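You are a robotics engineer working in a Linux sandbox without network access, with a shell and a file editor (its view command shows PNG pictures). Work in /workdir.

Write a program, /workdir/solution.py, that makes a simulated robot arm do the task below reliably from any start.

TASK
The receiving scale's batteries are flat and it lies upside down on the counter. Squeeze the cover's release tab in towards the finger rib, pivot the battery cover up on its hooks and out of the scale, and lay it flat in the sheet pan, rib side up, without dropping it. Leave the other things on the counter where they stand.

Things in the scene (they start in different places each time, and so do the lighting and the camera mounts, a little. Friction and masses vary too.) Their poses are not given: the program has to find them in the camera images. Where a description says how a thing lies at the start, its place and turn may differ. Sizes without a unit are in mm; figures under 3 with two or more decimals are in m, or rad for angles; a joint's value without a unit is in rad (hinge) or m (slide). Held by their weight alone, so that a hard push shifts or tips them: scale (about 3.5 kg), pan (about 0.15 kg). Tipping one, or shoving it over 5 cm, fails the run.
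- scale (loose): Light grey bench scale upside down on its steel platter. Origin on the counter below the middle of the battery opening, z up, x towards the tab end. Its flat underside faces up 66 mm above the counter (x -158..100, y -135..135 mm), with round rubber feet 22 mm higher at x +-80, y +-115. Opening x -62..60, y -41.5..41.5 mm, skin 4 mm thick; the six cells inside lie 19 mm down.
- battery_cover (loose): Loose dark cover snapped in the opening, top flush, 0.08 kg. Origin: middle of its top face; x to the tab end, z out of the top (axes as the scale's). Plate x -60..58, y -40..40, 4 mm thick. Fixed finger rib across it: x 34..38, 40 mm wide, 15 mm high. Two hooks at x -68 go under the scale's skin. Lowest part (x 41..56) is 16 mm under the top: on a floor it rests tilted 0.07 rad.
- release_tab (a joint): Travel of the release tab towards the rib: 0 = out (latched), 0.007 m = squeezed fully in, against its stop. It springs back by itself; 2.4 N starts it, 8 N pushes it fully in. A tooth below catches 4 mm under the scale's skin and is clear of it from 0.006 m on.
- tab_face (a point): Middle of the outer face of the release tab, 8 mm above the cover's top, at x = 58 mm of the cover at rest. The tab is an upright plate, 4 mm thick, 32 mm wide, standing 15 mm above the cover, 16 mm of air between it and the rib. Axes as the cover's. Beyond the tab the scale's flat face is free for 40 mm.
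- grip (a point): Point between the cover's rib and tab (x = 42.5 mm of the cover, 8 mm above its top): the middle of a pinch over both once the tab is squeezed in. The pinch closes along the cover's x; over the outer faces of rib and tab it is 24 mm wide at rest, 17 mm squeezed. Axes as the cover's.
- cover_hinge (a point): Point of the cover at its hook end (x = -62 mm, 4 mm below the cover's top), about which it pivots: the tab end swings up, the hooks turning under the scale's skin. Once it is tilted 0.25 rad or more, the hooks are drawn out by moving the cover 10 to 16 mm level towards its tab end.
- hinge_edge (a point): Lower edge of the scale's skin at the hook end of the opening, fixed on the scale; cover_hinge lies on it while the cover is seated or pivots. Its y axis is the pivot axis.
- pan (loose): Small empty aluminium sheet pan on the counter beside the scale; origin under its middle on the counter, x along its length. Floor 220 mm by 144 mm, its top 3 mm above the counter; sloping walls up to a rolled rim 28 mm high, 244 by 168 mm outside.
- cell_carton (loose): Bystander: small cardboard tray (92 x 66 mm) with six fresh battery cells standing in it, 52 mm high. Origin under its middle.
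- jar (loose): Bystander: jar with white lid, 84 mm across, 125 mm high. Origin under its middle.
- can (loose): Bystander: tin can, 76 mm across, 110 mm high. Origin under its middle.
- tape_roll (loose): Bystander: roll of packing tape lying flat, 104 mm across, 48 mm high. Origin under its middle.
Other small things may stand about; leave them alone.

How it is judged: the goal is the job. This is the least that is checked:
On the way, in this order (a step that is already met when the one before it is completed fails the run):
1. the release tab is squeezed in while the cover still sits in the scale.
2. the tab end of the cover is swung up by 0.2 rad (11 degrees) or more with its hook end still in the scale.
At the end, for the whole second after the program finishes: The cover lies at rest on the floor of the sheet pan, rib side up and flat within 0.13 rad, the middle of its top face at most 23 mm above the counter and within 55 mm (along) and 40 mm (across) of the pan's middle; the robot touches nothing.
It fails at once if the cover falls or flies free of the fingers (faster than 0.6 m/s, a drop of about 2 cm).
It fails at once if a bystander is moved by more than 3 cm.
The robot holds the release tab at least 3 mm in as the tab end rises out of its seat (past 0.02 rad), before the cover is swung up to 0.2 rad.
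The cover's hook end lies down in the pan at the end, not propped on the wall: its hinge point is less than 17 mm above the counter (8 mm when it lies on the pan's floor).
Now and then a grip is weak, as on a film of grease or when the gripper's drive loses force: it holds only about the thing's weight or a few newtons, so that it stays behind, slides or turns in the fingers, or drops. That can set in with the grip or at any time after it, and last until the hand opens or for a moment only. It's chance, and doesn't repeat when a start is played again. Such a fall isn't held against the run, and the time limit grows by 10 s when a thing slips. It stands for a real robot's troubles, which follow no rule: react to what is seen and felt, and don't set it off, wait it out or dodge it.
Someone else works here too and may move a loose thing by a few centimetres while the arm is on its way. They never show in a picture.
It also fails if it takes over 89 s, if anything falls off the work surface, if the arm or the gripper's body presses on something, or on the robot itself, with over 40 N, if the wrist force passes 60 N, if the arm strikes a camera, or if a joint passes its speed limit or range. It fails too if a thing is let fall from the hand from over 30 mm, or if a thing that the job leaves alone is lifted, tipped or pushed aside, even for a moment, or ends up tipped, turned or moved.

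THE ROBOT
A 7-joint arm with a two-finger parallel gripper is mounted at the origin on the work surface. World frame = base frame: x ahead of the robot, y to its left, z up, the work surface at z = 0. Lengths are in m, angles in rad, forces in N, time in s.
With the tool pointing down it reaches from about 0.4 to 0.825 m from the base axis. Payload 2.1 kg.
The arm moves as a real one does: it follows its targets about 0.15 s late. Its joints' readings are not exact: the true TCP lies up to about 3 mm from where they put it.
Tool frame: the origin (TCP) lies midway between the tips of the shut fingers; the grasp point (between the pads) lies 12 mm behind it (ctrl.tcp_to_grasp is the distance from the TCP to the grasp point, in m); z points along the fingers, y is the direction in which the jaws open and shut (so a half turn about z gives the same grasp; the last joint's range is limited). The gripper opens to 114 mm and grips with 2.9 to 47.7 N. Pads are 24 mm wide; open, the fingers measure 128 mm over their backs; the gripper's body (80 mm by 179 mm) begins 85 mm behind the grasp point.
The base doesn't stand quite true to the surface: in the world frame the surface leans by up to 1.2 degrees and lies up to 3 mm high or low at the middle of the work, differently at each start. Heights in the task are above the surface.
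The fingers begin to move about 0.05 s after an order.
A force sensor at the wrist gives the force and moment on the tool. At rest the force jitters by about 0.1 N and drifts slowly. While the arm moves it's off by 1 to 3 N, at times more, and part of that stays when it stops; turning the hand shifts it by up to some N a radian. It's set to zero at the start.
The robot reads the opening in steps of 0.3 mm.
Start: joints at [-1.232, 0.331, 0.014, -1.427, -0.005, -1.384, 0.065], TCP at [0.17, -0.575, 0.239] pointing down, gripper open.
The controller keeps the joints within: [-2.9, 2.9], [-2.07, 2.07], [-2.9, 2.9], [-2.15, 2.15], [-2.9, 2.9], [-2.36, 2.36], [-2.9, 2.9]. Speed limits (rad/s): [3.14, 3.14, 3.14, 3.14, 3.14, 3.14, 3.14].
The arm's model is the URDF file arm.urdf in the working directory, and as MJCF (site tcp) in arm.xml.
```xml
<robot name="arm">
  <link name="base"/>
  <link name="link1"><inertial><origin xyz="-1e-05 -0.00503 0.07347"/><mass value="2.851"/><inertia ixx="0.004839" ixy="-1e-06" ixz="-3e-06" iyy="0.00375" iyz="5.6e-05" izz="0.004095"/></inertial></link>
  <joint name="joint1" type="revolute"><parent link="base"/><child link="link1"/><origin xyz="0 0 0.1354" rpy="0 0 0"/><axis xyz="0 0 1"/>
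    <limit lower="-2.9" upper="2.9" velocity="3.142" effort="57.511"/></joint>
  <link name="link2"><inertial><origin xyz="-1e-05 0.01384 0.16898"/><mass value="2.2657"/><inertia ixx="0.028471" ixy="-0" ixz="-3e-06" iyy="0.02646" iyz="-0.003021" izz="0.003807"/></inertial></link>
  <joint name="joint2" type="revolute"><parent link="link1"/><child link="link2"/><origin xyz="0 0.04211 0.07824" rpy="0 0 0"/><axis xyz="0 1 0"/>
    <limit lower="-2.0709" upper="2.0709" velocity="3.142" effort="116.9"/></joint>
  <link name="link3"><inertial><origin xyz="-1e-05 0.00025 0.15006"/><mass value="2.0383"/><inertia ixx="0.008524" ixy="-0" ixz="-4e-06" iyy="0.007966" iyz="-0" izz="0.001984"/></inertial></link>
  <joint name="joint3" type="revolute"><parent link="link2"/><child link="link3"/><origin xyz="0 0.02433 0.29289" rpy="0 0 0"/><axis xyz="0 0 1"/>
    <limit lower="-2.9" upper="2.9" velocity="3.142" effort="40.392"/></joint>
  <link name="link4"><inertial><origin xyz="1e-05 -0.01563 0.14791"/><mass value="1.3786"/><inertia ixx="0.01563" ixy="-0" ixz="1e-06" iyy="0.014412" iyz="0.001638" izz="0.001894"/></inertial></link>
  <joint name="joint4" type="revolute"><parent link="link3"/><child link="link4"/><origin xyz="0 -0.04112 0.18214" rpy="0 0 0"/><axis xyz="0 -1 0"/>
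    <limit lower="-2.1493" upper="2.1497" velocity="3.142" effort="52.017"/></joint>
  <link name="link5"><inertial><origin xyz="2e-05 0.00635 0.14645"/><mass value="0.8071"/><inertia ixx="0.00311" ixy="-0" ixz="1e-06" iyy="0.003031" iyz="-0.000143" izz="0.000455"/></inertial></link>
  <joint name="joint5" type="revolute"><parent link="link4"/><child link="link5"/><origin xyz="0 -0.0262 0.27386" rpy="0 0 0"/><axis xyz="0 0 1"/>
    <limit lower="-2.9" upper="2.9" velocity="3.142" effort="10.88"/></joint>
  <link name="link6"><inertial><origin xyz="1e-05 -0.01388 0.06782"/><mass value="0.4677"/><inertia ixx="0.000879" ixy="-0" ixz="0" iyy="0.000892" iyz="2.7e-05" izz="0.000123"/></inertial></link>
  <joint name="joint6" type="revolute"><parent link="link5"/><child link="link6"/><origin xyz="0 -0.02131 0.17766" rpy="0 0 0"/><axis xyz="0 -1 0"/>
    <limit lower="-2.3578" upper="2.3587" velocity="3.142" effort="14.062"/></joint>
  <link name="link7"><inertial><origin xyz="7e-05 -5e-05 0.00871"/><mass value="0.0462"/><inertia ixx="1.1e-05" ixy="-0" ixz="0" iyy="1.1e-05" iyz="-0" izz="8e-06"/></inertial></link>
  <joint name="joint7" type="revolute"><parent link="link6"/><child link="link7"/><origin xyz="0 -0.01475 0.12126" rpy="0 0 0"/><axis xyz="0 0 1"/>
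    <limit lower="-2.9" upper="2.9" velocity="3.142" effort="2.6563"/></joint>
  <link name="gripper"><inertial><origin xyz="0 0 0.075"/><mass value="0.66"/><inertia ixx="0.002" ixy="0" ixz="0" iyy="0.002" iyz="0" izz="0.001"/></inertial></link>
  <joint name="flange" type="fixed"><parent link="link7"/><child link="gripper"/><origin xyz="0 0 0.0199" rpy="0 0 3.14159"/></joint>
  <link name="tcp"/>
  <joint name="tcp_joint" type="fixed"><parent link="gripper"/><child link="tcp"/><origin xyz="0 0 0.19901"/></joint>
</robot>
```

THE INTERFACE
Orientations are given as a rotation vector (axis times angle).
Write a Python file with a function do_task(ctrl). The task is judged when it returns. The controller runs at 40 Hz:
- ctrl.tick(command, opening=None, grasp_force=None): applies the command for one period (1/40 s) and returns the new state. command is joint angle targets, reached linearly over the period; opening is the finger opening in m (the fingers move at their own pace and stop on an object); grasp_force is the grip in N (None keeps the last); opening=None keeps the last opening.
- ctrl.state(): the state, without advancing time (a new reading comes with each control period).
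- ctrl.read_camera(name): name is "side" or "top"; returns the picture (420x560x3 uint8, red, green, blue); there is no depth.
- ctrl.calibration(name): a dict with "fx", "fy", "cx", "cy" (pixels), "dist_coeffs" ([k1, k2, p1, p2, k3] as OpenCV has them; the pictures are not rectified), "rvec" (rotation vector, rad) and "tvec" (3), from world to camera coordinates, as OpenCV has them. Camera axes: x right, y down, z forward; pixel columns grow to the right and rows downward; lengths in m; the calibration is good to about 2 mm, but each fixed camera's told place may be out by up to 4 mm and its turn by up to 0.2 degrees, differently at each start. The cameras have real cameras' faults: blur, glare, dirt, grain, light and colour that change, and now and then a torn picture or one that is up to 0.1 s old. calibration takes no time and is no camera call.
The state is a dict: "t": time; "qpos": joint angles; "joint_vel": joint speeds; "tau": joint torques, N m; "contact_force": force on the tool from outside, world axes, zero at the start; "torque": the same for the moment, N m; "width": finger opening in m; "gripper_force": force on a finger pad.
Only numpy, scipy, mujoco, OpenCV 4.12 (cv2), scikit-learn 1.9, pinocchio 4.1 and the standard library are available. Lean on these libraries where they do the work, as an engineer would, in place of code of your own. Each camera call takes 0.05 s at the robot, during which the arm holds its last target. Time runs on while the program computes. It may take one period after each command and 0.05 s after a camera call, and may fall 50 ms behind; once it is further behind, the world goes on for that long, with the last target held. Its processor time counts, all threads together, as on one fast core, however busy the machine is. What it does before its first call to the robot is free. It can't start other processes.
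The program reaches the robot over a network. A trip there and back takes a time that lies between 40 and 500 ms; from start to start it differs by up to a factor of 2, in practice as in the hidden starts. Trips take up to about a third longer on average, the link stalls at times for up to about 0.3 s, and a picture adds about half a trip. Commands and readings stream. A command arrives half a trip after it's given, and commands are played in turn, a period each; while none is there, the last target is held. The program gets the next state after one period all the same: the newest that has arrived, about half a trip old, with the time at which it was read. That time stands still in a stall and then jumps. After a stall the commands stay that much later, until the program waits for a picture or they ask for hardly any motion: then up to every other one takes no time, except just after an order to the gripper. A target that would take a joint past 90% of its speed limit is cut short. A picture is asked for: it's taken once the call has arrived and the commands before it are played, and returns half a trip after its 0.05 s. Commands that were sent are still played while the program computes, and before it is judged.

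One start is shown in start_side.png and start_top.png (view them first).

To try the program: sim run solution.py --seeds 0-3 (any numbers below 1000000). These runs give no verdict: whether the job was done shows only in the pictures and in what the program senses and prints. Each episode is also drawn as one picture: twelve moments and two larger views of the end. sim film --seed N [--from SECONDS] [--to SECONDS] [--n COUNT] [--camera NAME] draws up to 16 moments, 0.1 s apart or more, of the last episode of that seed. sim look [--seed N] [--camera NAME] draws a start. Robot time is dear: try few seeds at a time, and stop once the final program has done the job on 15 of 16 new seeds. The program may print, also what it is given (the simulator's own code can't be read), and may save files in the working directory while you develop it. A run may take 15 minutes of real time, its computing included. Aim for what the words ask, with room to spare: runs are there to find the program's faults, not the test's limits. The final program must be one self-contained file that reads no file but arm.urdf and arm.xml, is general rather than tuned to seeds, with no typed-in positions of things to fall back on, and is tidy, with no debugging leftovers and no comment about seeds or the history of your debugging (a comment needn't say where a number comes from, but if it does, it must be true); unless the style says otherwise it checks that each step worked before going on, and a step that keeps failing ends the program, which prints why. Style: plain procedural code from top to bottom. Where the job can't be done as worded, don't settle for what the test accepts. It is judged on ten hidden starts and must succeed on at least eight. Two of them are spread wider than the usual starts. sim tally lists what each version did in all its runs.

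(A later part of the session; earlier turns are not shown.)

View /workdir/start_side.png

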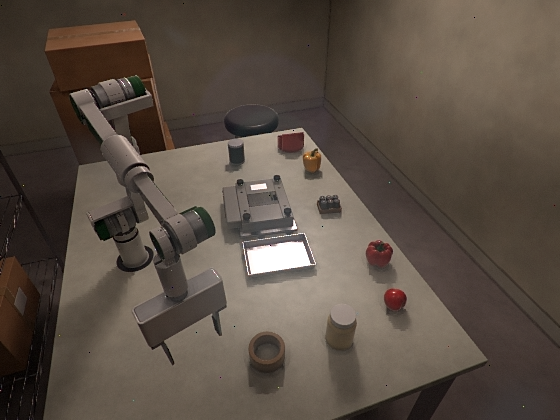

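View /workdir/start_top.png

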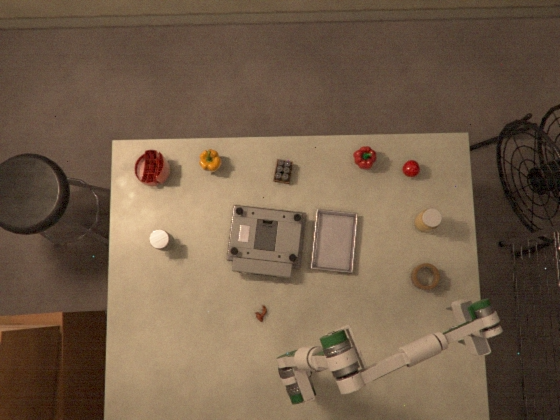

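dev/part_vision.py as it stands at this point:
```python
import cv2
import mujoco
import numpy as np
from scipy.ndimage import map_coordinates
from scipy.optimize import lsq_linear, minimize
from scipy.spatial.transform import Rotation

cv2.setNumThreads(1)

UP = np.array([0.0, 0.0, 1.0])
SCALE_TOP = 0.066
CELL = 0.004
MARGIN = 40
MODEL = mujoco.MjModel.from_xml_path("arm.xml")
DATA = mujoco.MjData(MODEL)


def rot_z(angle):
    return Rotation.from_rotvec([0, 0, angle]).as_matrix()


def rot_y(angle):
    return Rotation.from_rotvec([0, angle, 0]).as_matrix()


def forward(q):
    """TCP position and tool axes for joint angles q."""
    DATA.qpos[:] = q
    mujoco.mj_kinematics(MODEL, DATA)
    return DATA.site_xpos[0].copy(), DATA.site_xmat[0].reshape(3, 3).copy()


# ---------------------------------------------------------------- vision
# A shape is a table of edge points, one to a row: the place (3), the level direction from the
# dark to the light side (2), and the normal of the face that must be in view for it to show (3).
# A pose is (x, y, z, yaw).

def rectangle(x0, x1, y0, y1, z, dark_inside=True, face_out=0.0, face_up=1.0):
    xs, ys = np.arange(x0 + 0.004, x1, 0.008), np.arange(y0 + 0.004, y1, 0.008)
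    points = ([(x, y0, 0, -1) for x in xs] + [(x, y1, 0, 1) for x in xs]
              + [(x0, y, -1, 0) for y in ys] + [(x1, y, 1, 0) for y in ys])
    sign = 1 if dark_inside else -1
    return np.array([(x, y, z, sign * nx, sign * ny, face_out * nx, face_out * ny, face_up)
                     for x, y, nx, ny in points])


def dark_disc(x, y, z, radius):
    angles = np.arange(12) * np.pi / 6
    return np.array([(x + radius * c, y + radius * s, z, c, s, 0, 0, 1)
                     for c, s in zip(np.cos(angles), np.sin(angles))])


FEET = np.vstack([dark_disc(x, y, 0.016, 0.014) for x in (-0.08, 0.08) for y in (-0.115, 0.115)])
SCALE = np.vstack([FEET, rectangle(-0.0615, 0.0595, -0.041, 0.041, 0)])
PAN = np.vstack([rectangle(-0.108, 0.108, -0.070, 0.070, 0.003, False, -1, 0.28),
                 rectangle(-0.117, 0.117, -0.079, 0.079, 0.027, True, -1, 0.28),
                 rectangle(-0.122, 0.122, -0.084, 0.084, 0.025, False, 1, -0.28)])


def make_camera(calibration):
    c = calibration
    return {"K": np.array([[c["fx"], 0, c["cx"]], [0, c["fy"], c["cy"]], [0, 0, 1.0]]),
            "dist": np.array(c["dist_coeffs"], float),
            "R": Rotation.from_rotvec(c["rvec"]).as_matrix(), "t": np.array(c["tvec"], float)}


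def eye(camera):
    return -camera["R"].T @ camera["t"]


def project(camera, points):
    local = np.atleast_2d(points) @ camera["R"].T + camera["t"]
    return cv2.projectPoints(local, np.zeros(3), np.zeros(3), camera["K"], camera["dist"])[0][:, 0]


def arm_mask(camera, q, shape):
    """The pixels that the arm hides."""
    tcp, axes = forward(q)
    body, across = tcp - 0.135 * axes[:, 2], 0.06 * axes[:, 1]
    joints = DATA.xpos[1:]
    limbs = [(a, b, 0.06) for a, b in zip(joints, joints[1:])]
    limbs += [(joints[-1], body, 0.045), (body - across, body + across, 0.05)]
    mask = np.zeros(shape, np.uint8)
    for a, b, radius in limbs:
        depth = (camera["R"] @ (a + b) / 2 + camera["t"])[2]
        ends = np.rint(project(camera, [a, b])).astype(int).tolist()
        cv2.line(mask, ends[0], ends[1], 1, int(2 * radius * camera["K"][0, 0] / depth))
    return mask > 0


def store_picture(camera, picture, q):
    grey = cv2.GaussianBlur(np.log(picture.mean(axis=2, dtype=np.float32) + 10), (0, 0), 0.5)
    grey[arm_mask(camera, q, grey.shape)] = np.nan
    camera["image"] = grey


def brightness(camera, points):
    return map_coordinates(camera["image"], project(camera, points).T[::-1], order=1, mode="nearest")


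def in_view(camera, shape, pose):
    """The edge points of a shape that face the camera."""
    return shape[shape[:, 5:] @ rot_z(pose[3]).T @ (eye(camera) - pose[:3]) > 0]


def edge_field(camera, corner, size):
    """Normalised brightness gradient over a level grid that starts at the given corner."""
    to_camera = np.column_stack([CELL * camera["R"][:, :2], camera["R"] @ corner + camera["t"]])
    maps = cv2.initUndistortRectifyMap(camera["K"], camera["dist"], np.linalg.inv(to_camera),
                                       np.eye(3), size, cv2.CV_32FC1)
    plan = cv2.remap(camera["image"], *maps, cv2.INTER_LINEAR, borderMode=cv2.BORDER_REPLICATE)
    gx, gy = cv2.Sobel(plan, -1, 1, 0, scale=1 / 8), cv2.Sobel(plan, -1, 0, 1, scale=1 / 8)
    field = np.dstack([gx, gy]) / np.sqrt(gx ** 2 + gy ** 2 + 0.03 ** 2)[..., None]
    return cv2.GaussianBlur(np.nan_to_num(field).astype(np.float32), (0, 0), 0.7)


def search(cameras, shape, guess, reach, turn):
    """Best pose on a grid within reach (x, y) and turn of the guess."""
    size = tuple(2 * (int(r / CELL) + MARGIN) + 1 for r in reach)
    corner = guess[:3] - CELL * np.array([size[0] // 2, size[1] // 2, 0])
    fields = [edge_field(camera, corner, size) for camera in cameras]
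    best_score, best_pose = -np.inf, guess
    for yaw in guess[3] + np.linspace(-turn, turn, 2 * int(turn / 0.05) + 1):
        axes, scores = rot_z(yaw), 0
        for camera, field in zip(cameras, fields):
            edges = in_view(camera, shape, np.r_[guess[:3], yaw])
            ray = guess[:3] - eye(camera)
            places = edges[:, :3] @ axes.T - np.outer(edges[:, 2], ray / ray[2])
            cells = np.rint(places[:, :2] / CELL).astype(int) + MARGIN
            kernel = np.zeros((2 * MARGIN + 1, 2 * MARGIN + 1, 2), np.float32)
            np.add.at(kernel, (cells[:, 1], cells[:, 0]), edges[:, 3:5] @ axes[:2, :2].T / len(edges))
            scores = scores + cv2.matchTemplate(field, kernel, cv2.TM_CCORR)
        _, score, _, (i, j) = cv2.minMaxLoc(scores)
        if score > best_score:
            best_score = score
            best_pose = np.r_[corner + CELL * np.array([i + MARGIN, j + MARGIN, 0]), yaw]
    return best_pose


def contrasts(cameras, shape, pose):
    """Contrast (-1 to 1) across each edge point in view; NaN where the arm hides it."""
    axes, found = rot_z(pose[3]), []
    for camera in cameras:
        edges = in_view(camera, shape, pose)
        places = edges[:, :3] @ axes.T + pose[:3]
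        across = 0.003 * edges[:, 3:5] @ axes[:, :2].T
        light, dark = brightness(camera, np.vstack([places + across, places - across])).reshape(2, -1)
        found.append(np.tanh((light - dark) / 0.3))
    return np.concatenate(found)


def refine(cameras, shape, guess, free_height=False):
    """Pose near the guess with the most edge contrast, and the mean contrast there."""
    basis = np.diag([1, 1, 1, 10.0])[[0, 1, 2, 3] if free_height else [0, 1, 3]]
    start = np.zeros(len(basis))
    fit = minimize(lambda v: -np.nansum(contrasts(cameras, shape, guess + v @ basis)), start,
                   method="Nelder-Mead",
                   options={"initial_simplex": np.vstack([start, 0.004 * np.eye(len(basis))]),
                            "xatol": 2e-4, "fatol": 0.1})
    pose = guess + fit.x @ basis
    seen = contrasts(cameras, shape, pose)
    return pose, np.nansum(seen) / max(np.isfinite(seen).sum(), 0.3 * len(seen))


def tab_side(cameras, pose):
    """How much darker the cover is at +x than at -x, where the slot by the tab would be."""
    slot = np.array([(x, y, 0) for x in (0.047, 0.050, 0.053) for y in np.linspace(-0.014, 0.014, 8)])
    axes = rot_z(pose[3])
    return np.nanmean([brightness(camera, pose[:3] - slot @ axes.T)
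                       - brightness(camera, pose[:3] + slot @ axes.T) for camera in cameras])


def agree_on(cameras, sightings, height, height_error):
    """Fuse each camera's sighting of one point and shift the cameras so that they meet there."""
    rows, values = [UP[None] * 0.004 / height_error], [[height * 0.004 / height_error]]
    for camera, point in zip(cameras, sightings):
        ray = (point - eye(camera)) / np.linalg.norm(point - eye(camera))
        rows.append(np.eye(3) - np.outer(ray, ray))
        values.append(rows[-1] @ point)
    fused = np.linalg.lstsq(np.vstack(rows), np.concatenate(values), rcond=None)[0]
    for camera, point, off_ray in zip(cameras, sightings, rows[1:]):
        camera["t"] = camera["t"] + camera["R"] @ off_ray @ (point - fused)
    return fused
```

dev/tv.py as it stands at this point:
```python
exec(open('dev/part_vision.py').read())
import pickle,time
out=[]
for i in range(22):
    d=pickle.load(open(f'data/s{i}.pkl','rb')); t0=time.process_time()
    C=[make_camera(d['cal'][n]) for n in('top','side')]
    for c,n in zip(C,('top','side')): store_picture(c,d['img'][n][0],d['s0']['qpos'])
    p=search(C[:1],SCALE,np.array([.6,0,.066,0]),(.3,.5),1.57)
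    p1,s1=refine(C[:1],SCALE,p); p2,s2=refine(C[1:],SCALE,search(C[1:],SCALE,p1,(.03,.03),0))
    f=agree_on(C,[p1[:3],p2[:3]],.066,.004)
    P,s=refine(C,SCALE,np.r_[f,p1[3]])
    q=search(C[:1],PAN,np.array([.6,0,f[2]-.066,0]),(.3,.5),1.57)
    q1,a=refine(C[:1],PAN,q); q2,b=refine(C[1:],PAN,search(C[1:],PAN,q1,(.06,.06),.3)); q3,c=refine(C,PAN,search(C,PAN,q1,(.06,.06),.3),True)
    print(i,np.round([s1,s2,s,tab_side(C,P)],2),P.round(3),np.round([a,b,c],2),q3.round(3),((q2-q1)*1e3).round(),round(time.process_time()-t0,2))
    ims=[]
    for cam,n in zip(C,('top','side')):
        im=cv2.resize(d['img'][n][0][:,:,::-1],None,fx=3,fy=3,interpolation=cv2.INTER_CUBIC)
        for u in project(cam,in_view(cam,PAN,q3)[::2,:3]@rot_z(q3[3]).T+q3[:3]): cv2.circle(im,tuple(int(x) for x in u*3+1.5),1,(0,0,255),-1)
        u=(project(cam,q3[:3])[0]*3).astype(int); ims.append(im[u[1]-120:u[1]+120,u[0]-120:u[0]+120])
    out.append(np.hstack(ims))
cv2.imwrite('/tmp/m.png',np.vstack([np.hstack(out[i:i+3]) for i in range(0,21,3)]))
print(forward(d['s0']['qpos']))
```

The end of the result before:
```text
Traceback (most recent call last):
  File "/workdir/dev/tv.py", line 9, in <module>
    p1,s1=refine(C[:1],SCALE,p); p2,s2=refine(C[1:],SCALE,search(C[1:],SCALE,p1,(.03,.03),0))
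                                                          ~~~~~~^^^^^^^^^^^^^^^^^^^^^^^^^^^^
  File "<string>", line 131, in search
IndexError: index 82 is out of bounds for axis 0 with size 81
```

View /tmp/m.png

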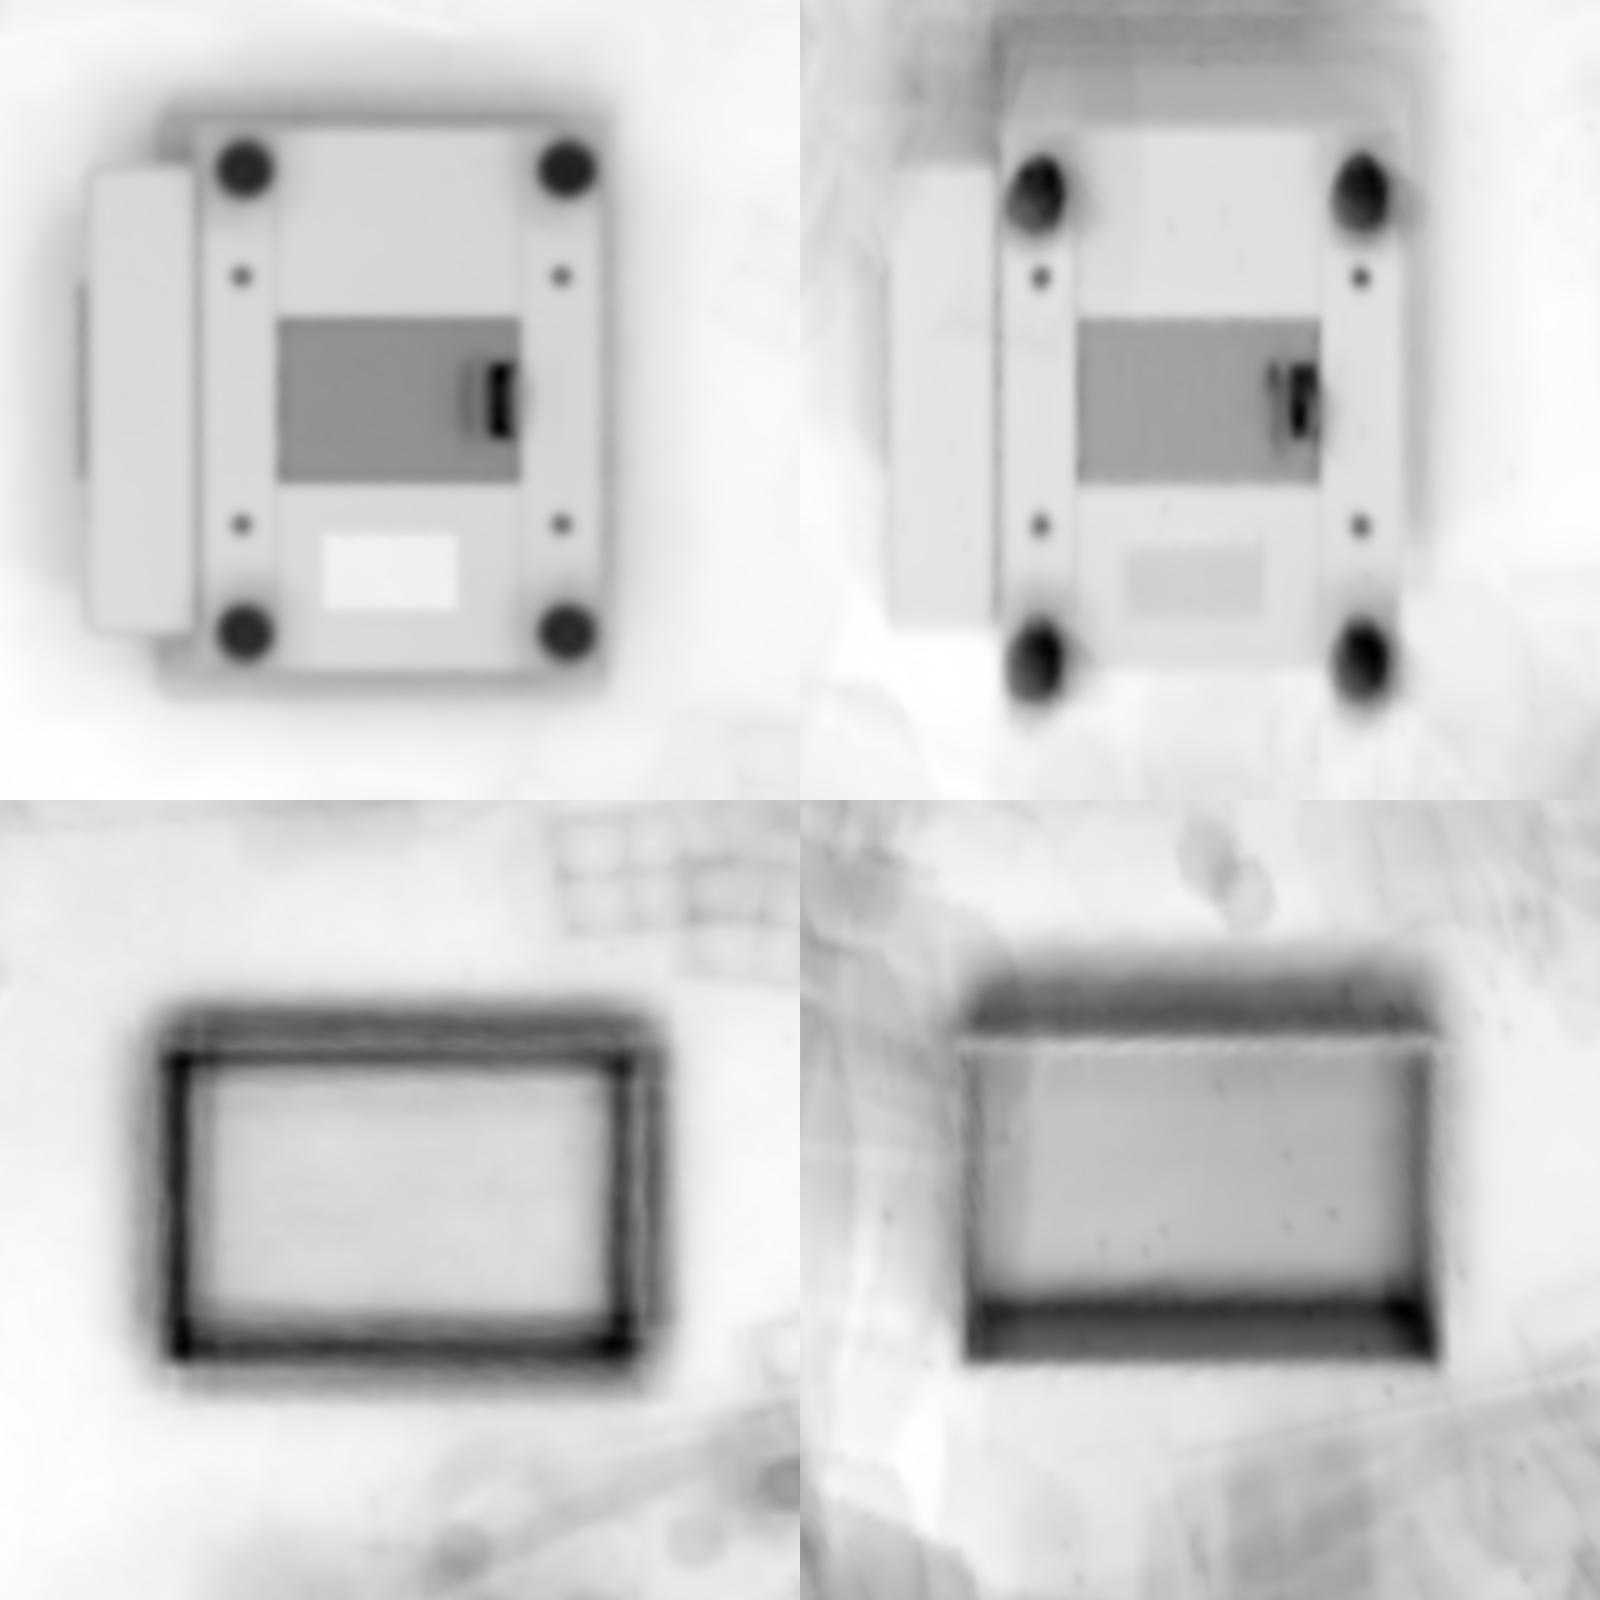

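```bash
cd /workdir; sed -i 's/^MARGIN = 40/MARGIN = 50/' dev/part_vision.py; python dev/tv.py
```

View /tmp/m.png

```text
0 [0.85 0.8  0.81 0.5 ] [0.57  0.253 0.062 0.527] [0.66 0.73 0.64] [ 0.411 -0.171 -0.003 -0.039] [ -4.   2.   0. -14.] 1.18
1 [0.87 0.88 0.87 0.95] [ 0.544 -0.291  0.065 -0.586] [0.26 0.56 0.37] [0.573 0.221 0.005 0.087] [ 0.  9.  0. -2.] 1.33
2 [0.9  0.77 0.83 1.12] [ 0.586 -0.208  0.066 -0.488] [0.67 0.89 0.76] [ 0.543  0.27   0.006 -0.177] [1. 7. 0. 2.] 0.97
3 [0.85 0.68 0.76 1.12] [0.409 0.244 0.064 0.093] [0.5  0.93 0.68] [ 0.538 -0.2   -0.001 -0.137] [-1.  3.  0.  9.] 1.14
4 [0.86 0.93 0.89 1.21] [ 0.56  -0.292  0.067 -0.508] [0.33 0.42 0.33] [ 0.588  0.14  -0.    -0.142] [ -8.  -1.   0. -13.] 1.26
5 [0.77 0.73 0.75 0.96] [ 0.463  0.287  0.068 -0.257] [0.43 0.8  0.61] [ 0.51  -0.123 -0.006 -0.189] [ 0. -8.  0. -3.] 1.2
6 [0.88 0.89 0.89 1.14] [ 0.537 -0.129  0.068 -0.152] [0.42 0.4  0.37] [ 0.686  0.2    0.001 -0.068] [ 21.  -4.   0. -20.] 1.09
7 [0.87 0.75 0.82 0.8 ] [ 0.545  0.186  0.068 -0.329] [0.55 0.61 0.57] [ 0.417 -0.11  -0.004  0.136] [-3. -6.  0.  7.] 1.1
8 [0.87 0.9  0.88 0.83] [ 0.495 -0.131  0.065  0.349] [0.24 0.29 0.09] [ 0.539 -0.115  0.005 -1.367] [-9. 63.  0. -1.] 1.13
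9 [0.87 0.74 0.8  0.65] [0.617 0.191 0.066 0.325] [0.43 0.65 0.52] [ 0.473 -0.13  -0.     0.163] [-1.  2.  0. -8.] 1.29
10 [0.87 0.88 0.88 1.06] [ 0.513 -0.333  0.067 -0.426] [0.45 0.28 0.36] [0.462 0.167 0.006 0.131] [-11.   4.   0. -68.] 1.14
11 [0.67 0.88 0.77 0.75] [ 0.463 -0.309  0.066 -0.564] [0.26 0.4  0.32] [ 0.407  0.358 -0.004 -0.149] [ -5.  -5.   0. -11.] 1.27
12 [0.89 0.89 0.89 1.08] [ 0.567  0.09   0.066 -0.375] [0.28 0.65 0.43] [ 0.408 -0.157 -0.003 -0.152] [ -4. -16.   0.   6.] 0.94
13 [0.77 0.75 0.76 0.71] [ 0.491  0.159  0.066 -0.288] [0.46 0.82 0.64] [ 0.519 -0.293 -0.003 -0.202] [-1. -3.  0. -7.] 0.91
14 [0.84 0.75 0.79 0.83] [0.497 0.291 0.063 0.446] [0.69 0.81 0.73] [ 0.634 -0.181  0.003  0.09 ] [ 1.  6.  0. 10.] 0.95
15 [0.85 0.92 0.87 0.9 ] [ 0.479 -0.23   0.063 -0.551] [0.7  0.44 0.57] [ 0.471  0.121  0.002 -0.061] [ 3.  5.  0. 14.] 1.12
16 [0.89 0.85 0.87 0.84] [ 0.45   0.291  0.067 -0.178] [0.62 0.42 0.53] [ 0.625 -0.126  0.005  0.141] [11.  6.  0.  1.] 1.38
17 [0.89 0.82 0.85 0.82] [ 0.593 -0.214  0.064 -0.154] [0.69 0.53 0.59] [0.435 0.249 0.005 0.031] [  0.   9.   0. -16.] 1.15
18 [0.87 0.8  0.84 1.11] [ 0.655  0.144  0.068 -0.49 ] [0.61 0.46 0.57] [ 0.567 -0.289 -0.004  0.028] [25. -4.  0. 18.] 1.29
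19 [0.86 0.85 0.86 0.67] [ 0.579  0.254  0.066 -0.523] [0.51 0.52 0.53] [ 0.506 -0.099 -0.005  0.02 ] [-1. -5.  0. 11.] 1.17
20 [0.87 0.87 0.87 0.94] [0.557 0.229 0.065 0.036] [0.55 0.52 0.51] [ 0.419 -0.177  0.004  0.199] [-2.  4.  0. -2.] 1.18
21 [0.89 0.82 0.85 0.6 ] [ 0.569 -0.238  0.064 -0.5  ] [0.73 0.5  0.62] [ 0.462  0.309 -0.006 -0.158] [ 2. -4.  0.  5.] 1.11
(array([ 0.17149928, -0.57363972,  0.23394853]), array([[ 0.28526533, -0.95844634,  0.00207673],
       [-0.95841887, -0.28523876,  0.00849197],
       [-0.00754674, -0.00441284, -0.99996179]]))
```

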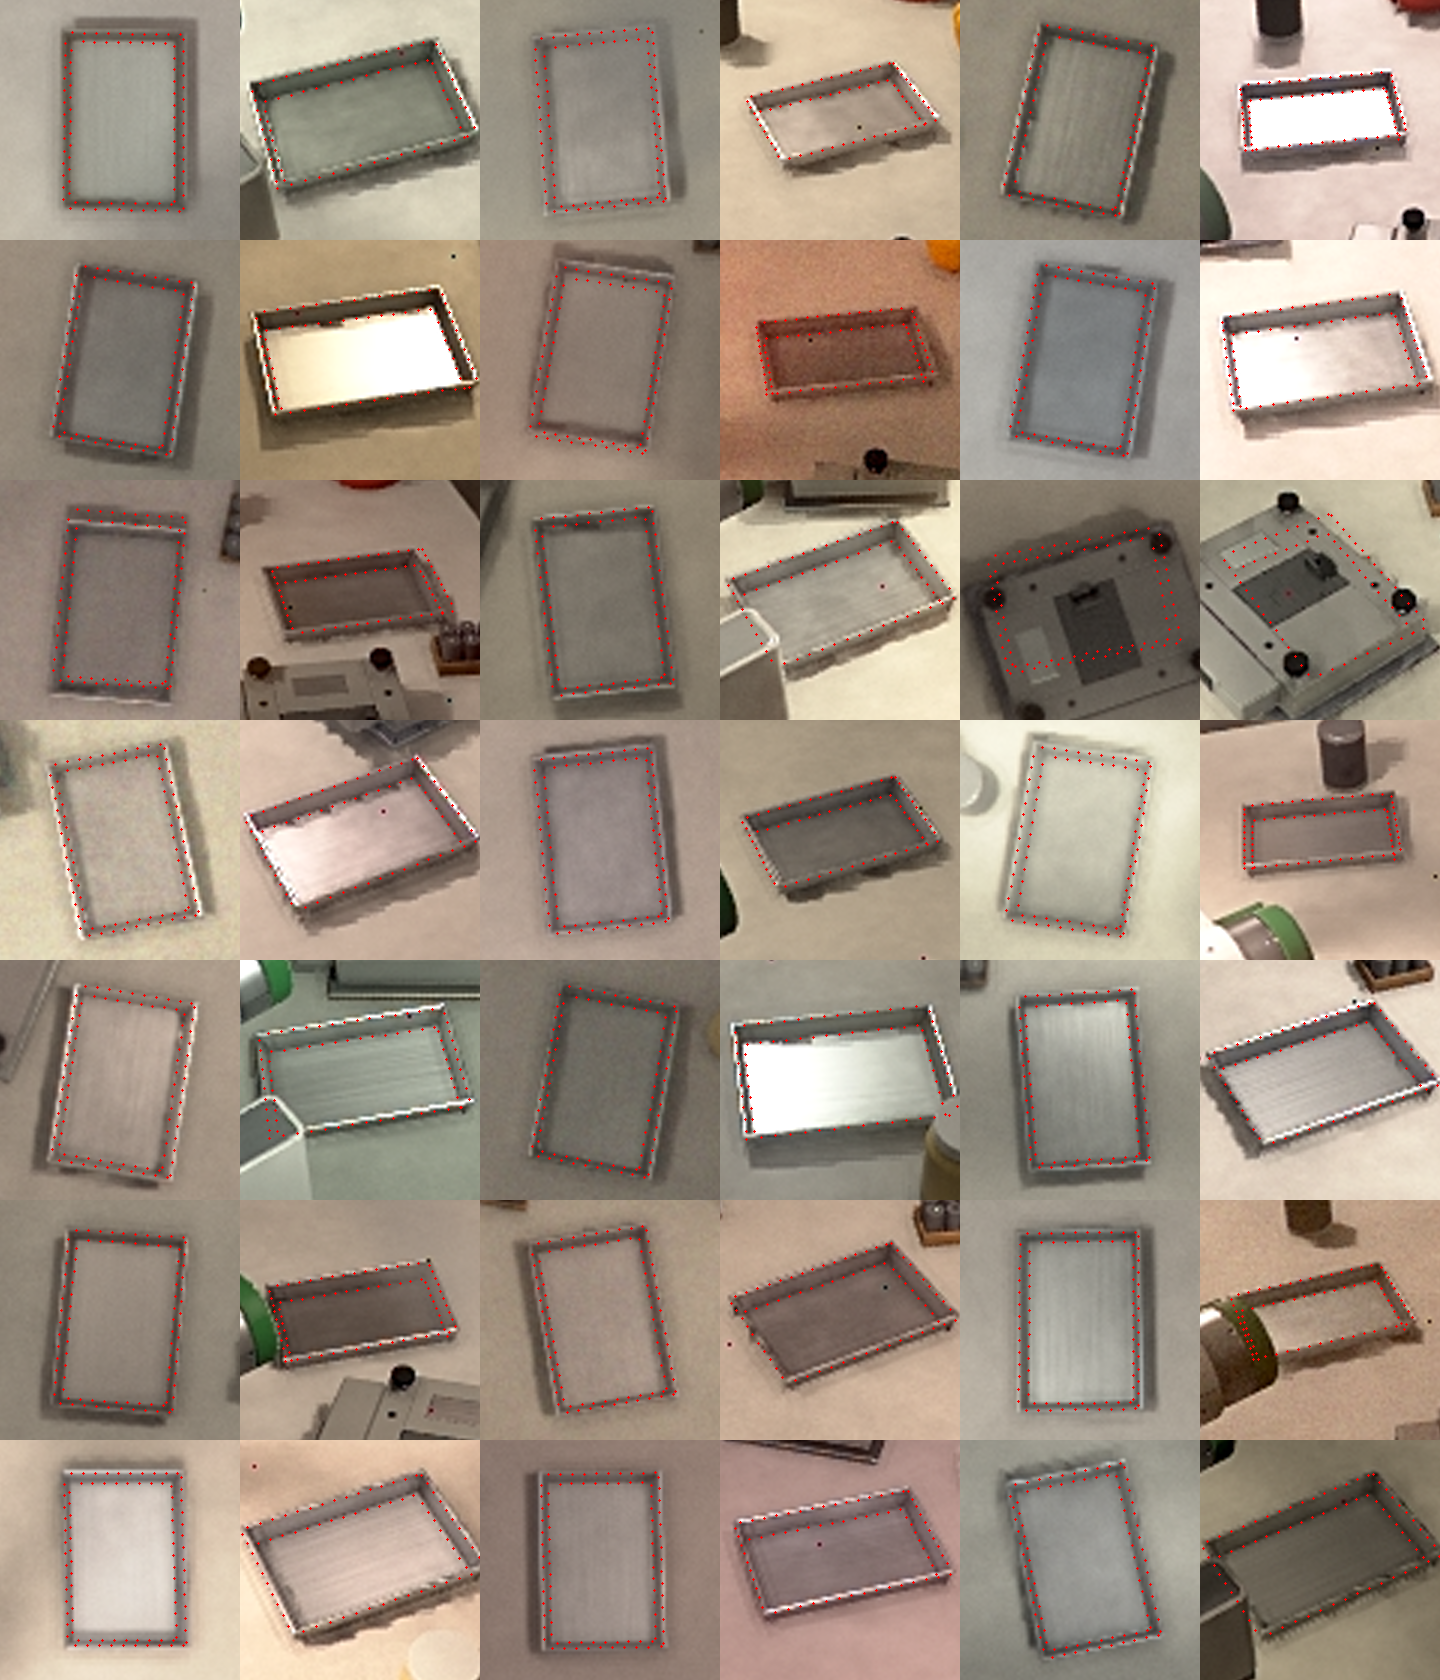

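```bash
cd /workdir; python - <<'E'
s=open('dev/part_vision.py').read()
s=s.replace('''PAN = np.vstack([rectangle(-0.108, 0.108, -0.070, 0.070, 0.003, False, -1, 0.28),
                 rectangle(-0.117, 0.117, -0.079, 0.079, 0.027, True, -1, 0.28),
                 rectangle(-0.122, 0.122, -0.084, 0.084, 0.025, False, 1, -0.28)])''','''PAN = np.vstack([rectangle(-0.108, 0.108, -0.070, 0.070, -0.024, False, -1, 0.28),
                 rectangle(-0.1165, 0.1165, -0.0785, 0.0785, 0, True, -1, 0.28),
                 rectangle(-0.1225, 0.1225, -0.0845, 0.0845, 0, False)])''')
s=s.replace('''    field = np.dstack([gx, gy]) / np.sqrt(gx ** 2 + gy ** 2 + 0.03 ** 2)[..., None]
''','''    field = edge_code((gx + 1j * gy) / np.sqrt(gx ** 2 + gy ** 2 + 0.03 ** 2))
''')
s=s.replace('''def edge_field(''','''def edge_code(direction):
    """Complex edge directions as four channels: two that carry the sign and two that do not."""
    doubled = direction ** 2
    return np.stack([direction.real, direction.imag, doubled.real, doubled.imag], axis=-1)


def edge_field(''')
s=s.replace('''2 * MARGIN + 1, 2), np.float32)
            np.add.at(kernel, (cells[:, 1], cells[:, 0]), edges[:, 3:5] @ axes[:2, :2].T / len(edges))''','''2 * MARGIN + 1, 4), np.float32)
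            code = edge_code((edges[:, 3] + 1j * edges[:, 4]) * np.exp(1j * yaw))
            np.add.at(kernel, (cells[:, 1], cells[:, 0]), code / len(edges))''')
s=s.replace("2 * int(turn / 0.05) + 1","2 * int(turn / 0.07) + 1")
s=s.replace('''def rot_z(angle):
    return Rotation.from_rotvec([0, 0, angle]).as_matrix()''','''def rot_z(angle):
    return cv2.Rodrigues(np.array([0.0, 0.0, angle]))[0]''').replace("Rotation.from_rotvec([0, angle, 0]).as_matrix()","cv2.Rodrigues(np.array([0.0, angle, 0.0]))[0]")
open('dev/part_vision.py','w').write(s)
s=open('dev/tv.py').read()
s=s.replace("q=search(C[:1],PAN,np.array([.6,0,f[2]-.066,0])","q=search(C,PAN,np.array([.6,0,f[2]-.039,0])")
s=s.replace("refine(C,PAN,search(C,PAN,q1,(.06,.06),.3),True)","refine(C,PAN,q,True)")
open('dev/tv.py','w').write(s)
E
python dev/tv.py
```

View /tmp/m.png

```text
0 [0.85 0.8  0.81 0.5 ] [0.57  0.253 0.062 0.527] [0.36 0.43 0.36] [ 0.411 -0.171  0.025 -0.041] [ -3.   2.   0. -11.] 2.24
1 [0.87 0.88 0.87 0.95] [ 0.544 -0.291  0.065 -0.586] [0.23 0.34 0.27] [0.573 0.221 0.033 0.085] [ 1. 10.  0. -3.] 2.36
2 [0.9  0.77 0.83 1.12] [ 0.586 -0.208  0.066 -0.488] [0.5  0.52 0.52] [ 0.543  0.27   0.034 -0.179] [ 1.  9.  0. -1.] 2.41
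3 [0.85 0.68 0.76 1.13] [0.409 0.244 0.064 0.094] [0.43 0.79 0.58] [ 0.537 -0.2    0.028 -0.134] [-1.  4.  0.  9.] 2.1
4 [0.86 0.93 0.89 1.21] [ 0.56  -0.292  0.067 -0.508] [0.28 0.22 0.17] [ 0.596  0.138  0.027 -0.134] [-8. -0.  0. -5.] 2.27
5 [0.77 0.73 0.75 0.96] [ 0.463  0.287  0.068 -0.256] [0.26 0.53 0.37] [ 0.51  -0.123  0.022 -0.187] [ 1. -7.  0. -6.] 2.33
6 [0.88 0.89 0.89 1.14] [ 0.537 -0.129  0.068 -0.153] [0.13 0.17 0.14] [ 0.692  0.2    0.028 -0.066] [ -3.  -2.   0. -12.] 2.05
7 [0.87 0.75 0.82 0.8 ] [ 0.545  0.186  0.068 -0.329] [0.36 0.29 0.33] [ 0.417 -0.11   0.023  0.131] [ 4. -5.  0.  4.] 2.14
8 [0.87 0.9  0.88 0.84] [ 0.495 -0.132  0.065  0.346] [0.13 0.26 0.18] [ 0.446  0.323  0.022 -0.055] [-2. -4.  0. -5.] 2.16
9 [0.87 0.74 0.8  0.64] [0.617 0.191 0.066 0.326] [0.37 0.53 0.41] [ 0.472 -0.13   0.029  0.164] [-1.  3.  0. -8.] 2.38
10 [0.87 0.88 0.88 1.06] [ 0.513 -0.333  0.067 -0.427] [0.38 0.12 0.24] [0.462 0.166 0.033 0.132] [-3.  9.  0. -4.] 2.25
11 [0.67 0.88 0.77 0.75] [ 0.463 -0.31   0.066 -0.564] [0.19 0.22 0.18] [ 0.404  0.358  0.024 -0.147] [-4. -4.  0.  5.] 2.1
12 [0.89 0.89 0.89 1.08] [ 0.567  0.09   0.066 -0.377] [0.41 0.62 0.48] [ 0.408 -0.157  0.025 -0.152] [-1. -2.  0. 20.] 2.28
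13 [0.77 0.75 0.76 0.71] [ 0.491  0.159  0.066 -0.287] [0.36 0.69 0.51] [ 0.519 -0.293  0.025 -0.201] [-1. -2.  0. -4.] 2.26
14 [0.84 0.75 0.79 0.83] [0.497 0.291 0.063 0.446] [0.52 0.54 0.53] [ 0.634 -0.181  0.03   0.089] [ 3.  6.  0. 10.] 2.19
15 [0.85 0.92 0.87 0.9 ] [ 0.479 -0.23   0.063 -0.55 ] [0.52 0.21 0.35] [ 0.47   0.121  0.029 -0.06 ] [-6.  6.  0. -1.] 2.18
16 [0.89 0.85 0.87 0.84] [ 0.45   0.291  0.067 -0.179] [0.44 0.26 0.33] [ 0.625 -0.126  0.032  0.142] [11.  6.  0.  0.] 2.44
17 [0.89 0.82 0.85 0.82] [ 0.593 -0.214  0.064 -0.162] [0.49 0.28 0.4 ] [0.435 0.249 0.033 0.046] [  2.  11.   0. -14.] 2.22
18 [0.87 0.8  0.84 1.1 ] [ 0.655  0.144  0.068 -0.491] [0.36 0.35 0.34] [ 0.567 -0.289  0.024  0.028] [-2. -5.  0. 16.] 2.24
19 [0.86 0.86 0.86 0.67] [ 0.579  0.255  0.066 -0.52 ] [0.48 0.37 0.44] [ 0.506 -0.098  0.022  0.022] [-1. -5.  0. 10.] 2.48
20 [0.87 0.87 0.87 0.94] [0.557 0.229 0.065 0.032] [0.42 0.26 0.33] [ 0.419 -0.177  0.03   0.196] [ -3.   4.   0. -15.] 2.5
21 [0.89 0.82 0.86 0.59] [ 0.569 -0.238  0.064 -0.499] [0.52 0.2  0.35] [ 0.462  0.309  0.022 -0.158] [  3.  -4.   0. -13.] 2.61
(array([ 0.17149928, -0.57363972,  0.23394853]), array([[ 0.28526533, -0.95844634,  0.00207673],
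       [-0.95841887, -0.28523876,  0.00849197],
       [-0.00754674, -0.00441284, -0.99996179]]))
<string>:119: RuntimeWarning: invalid value encountered in divide
```

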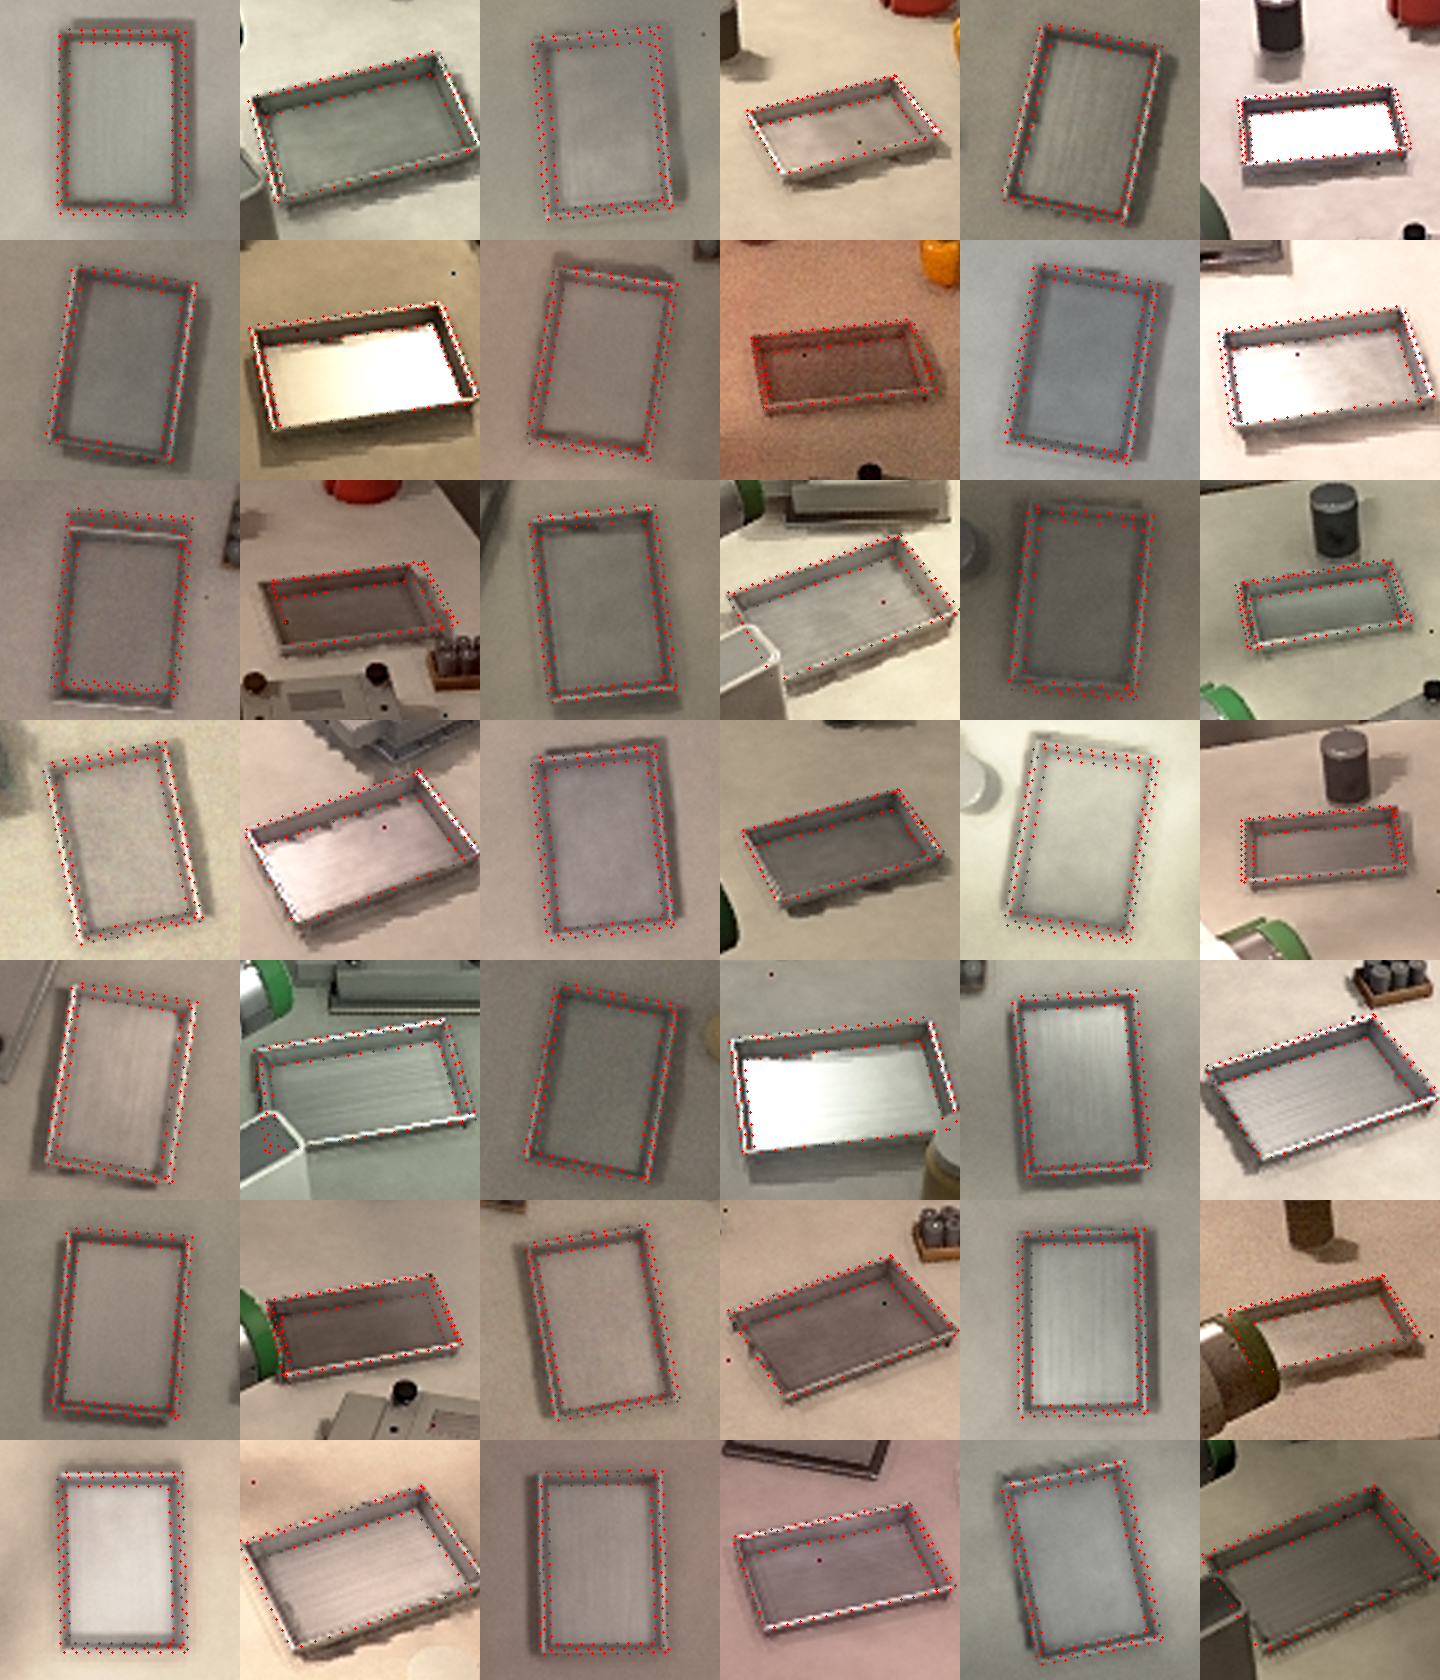

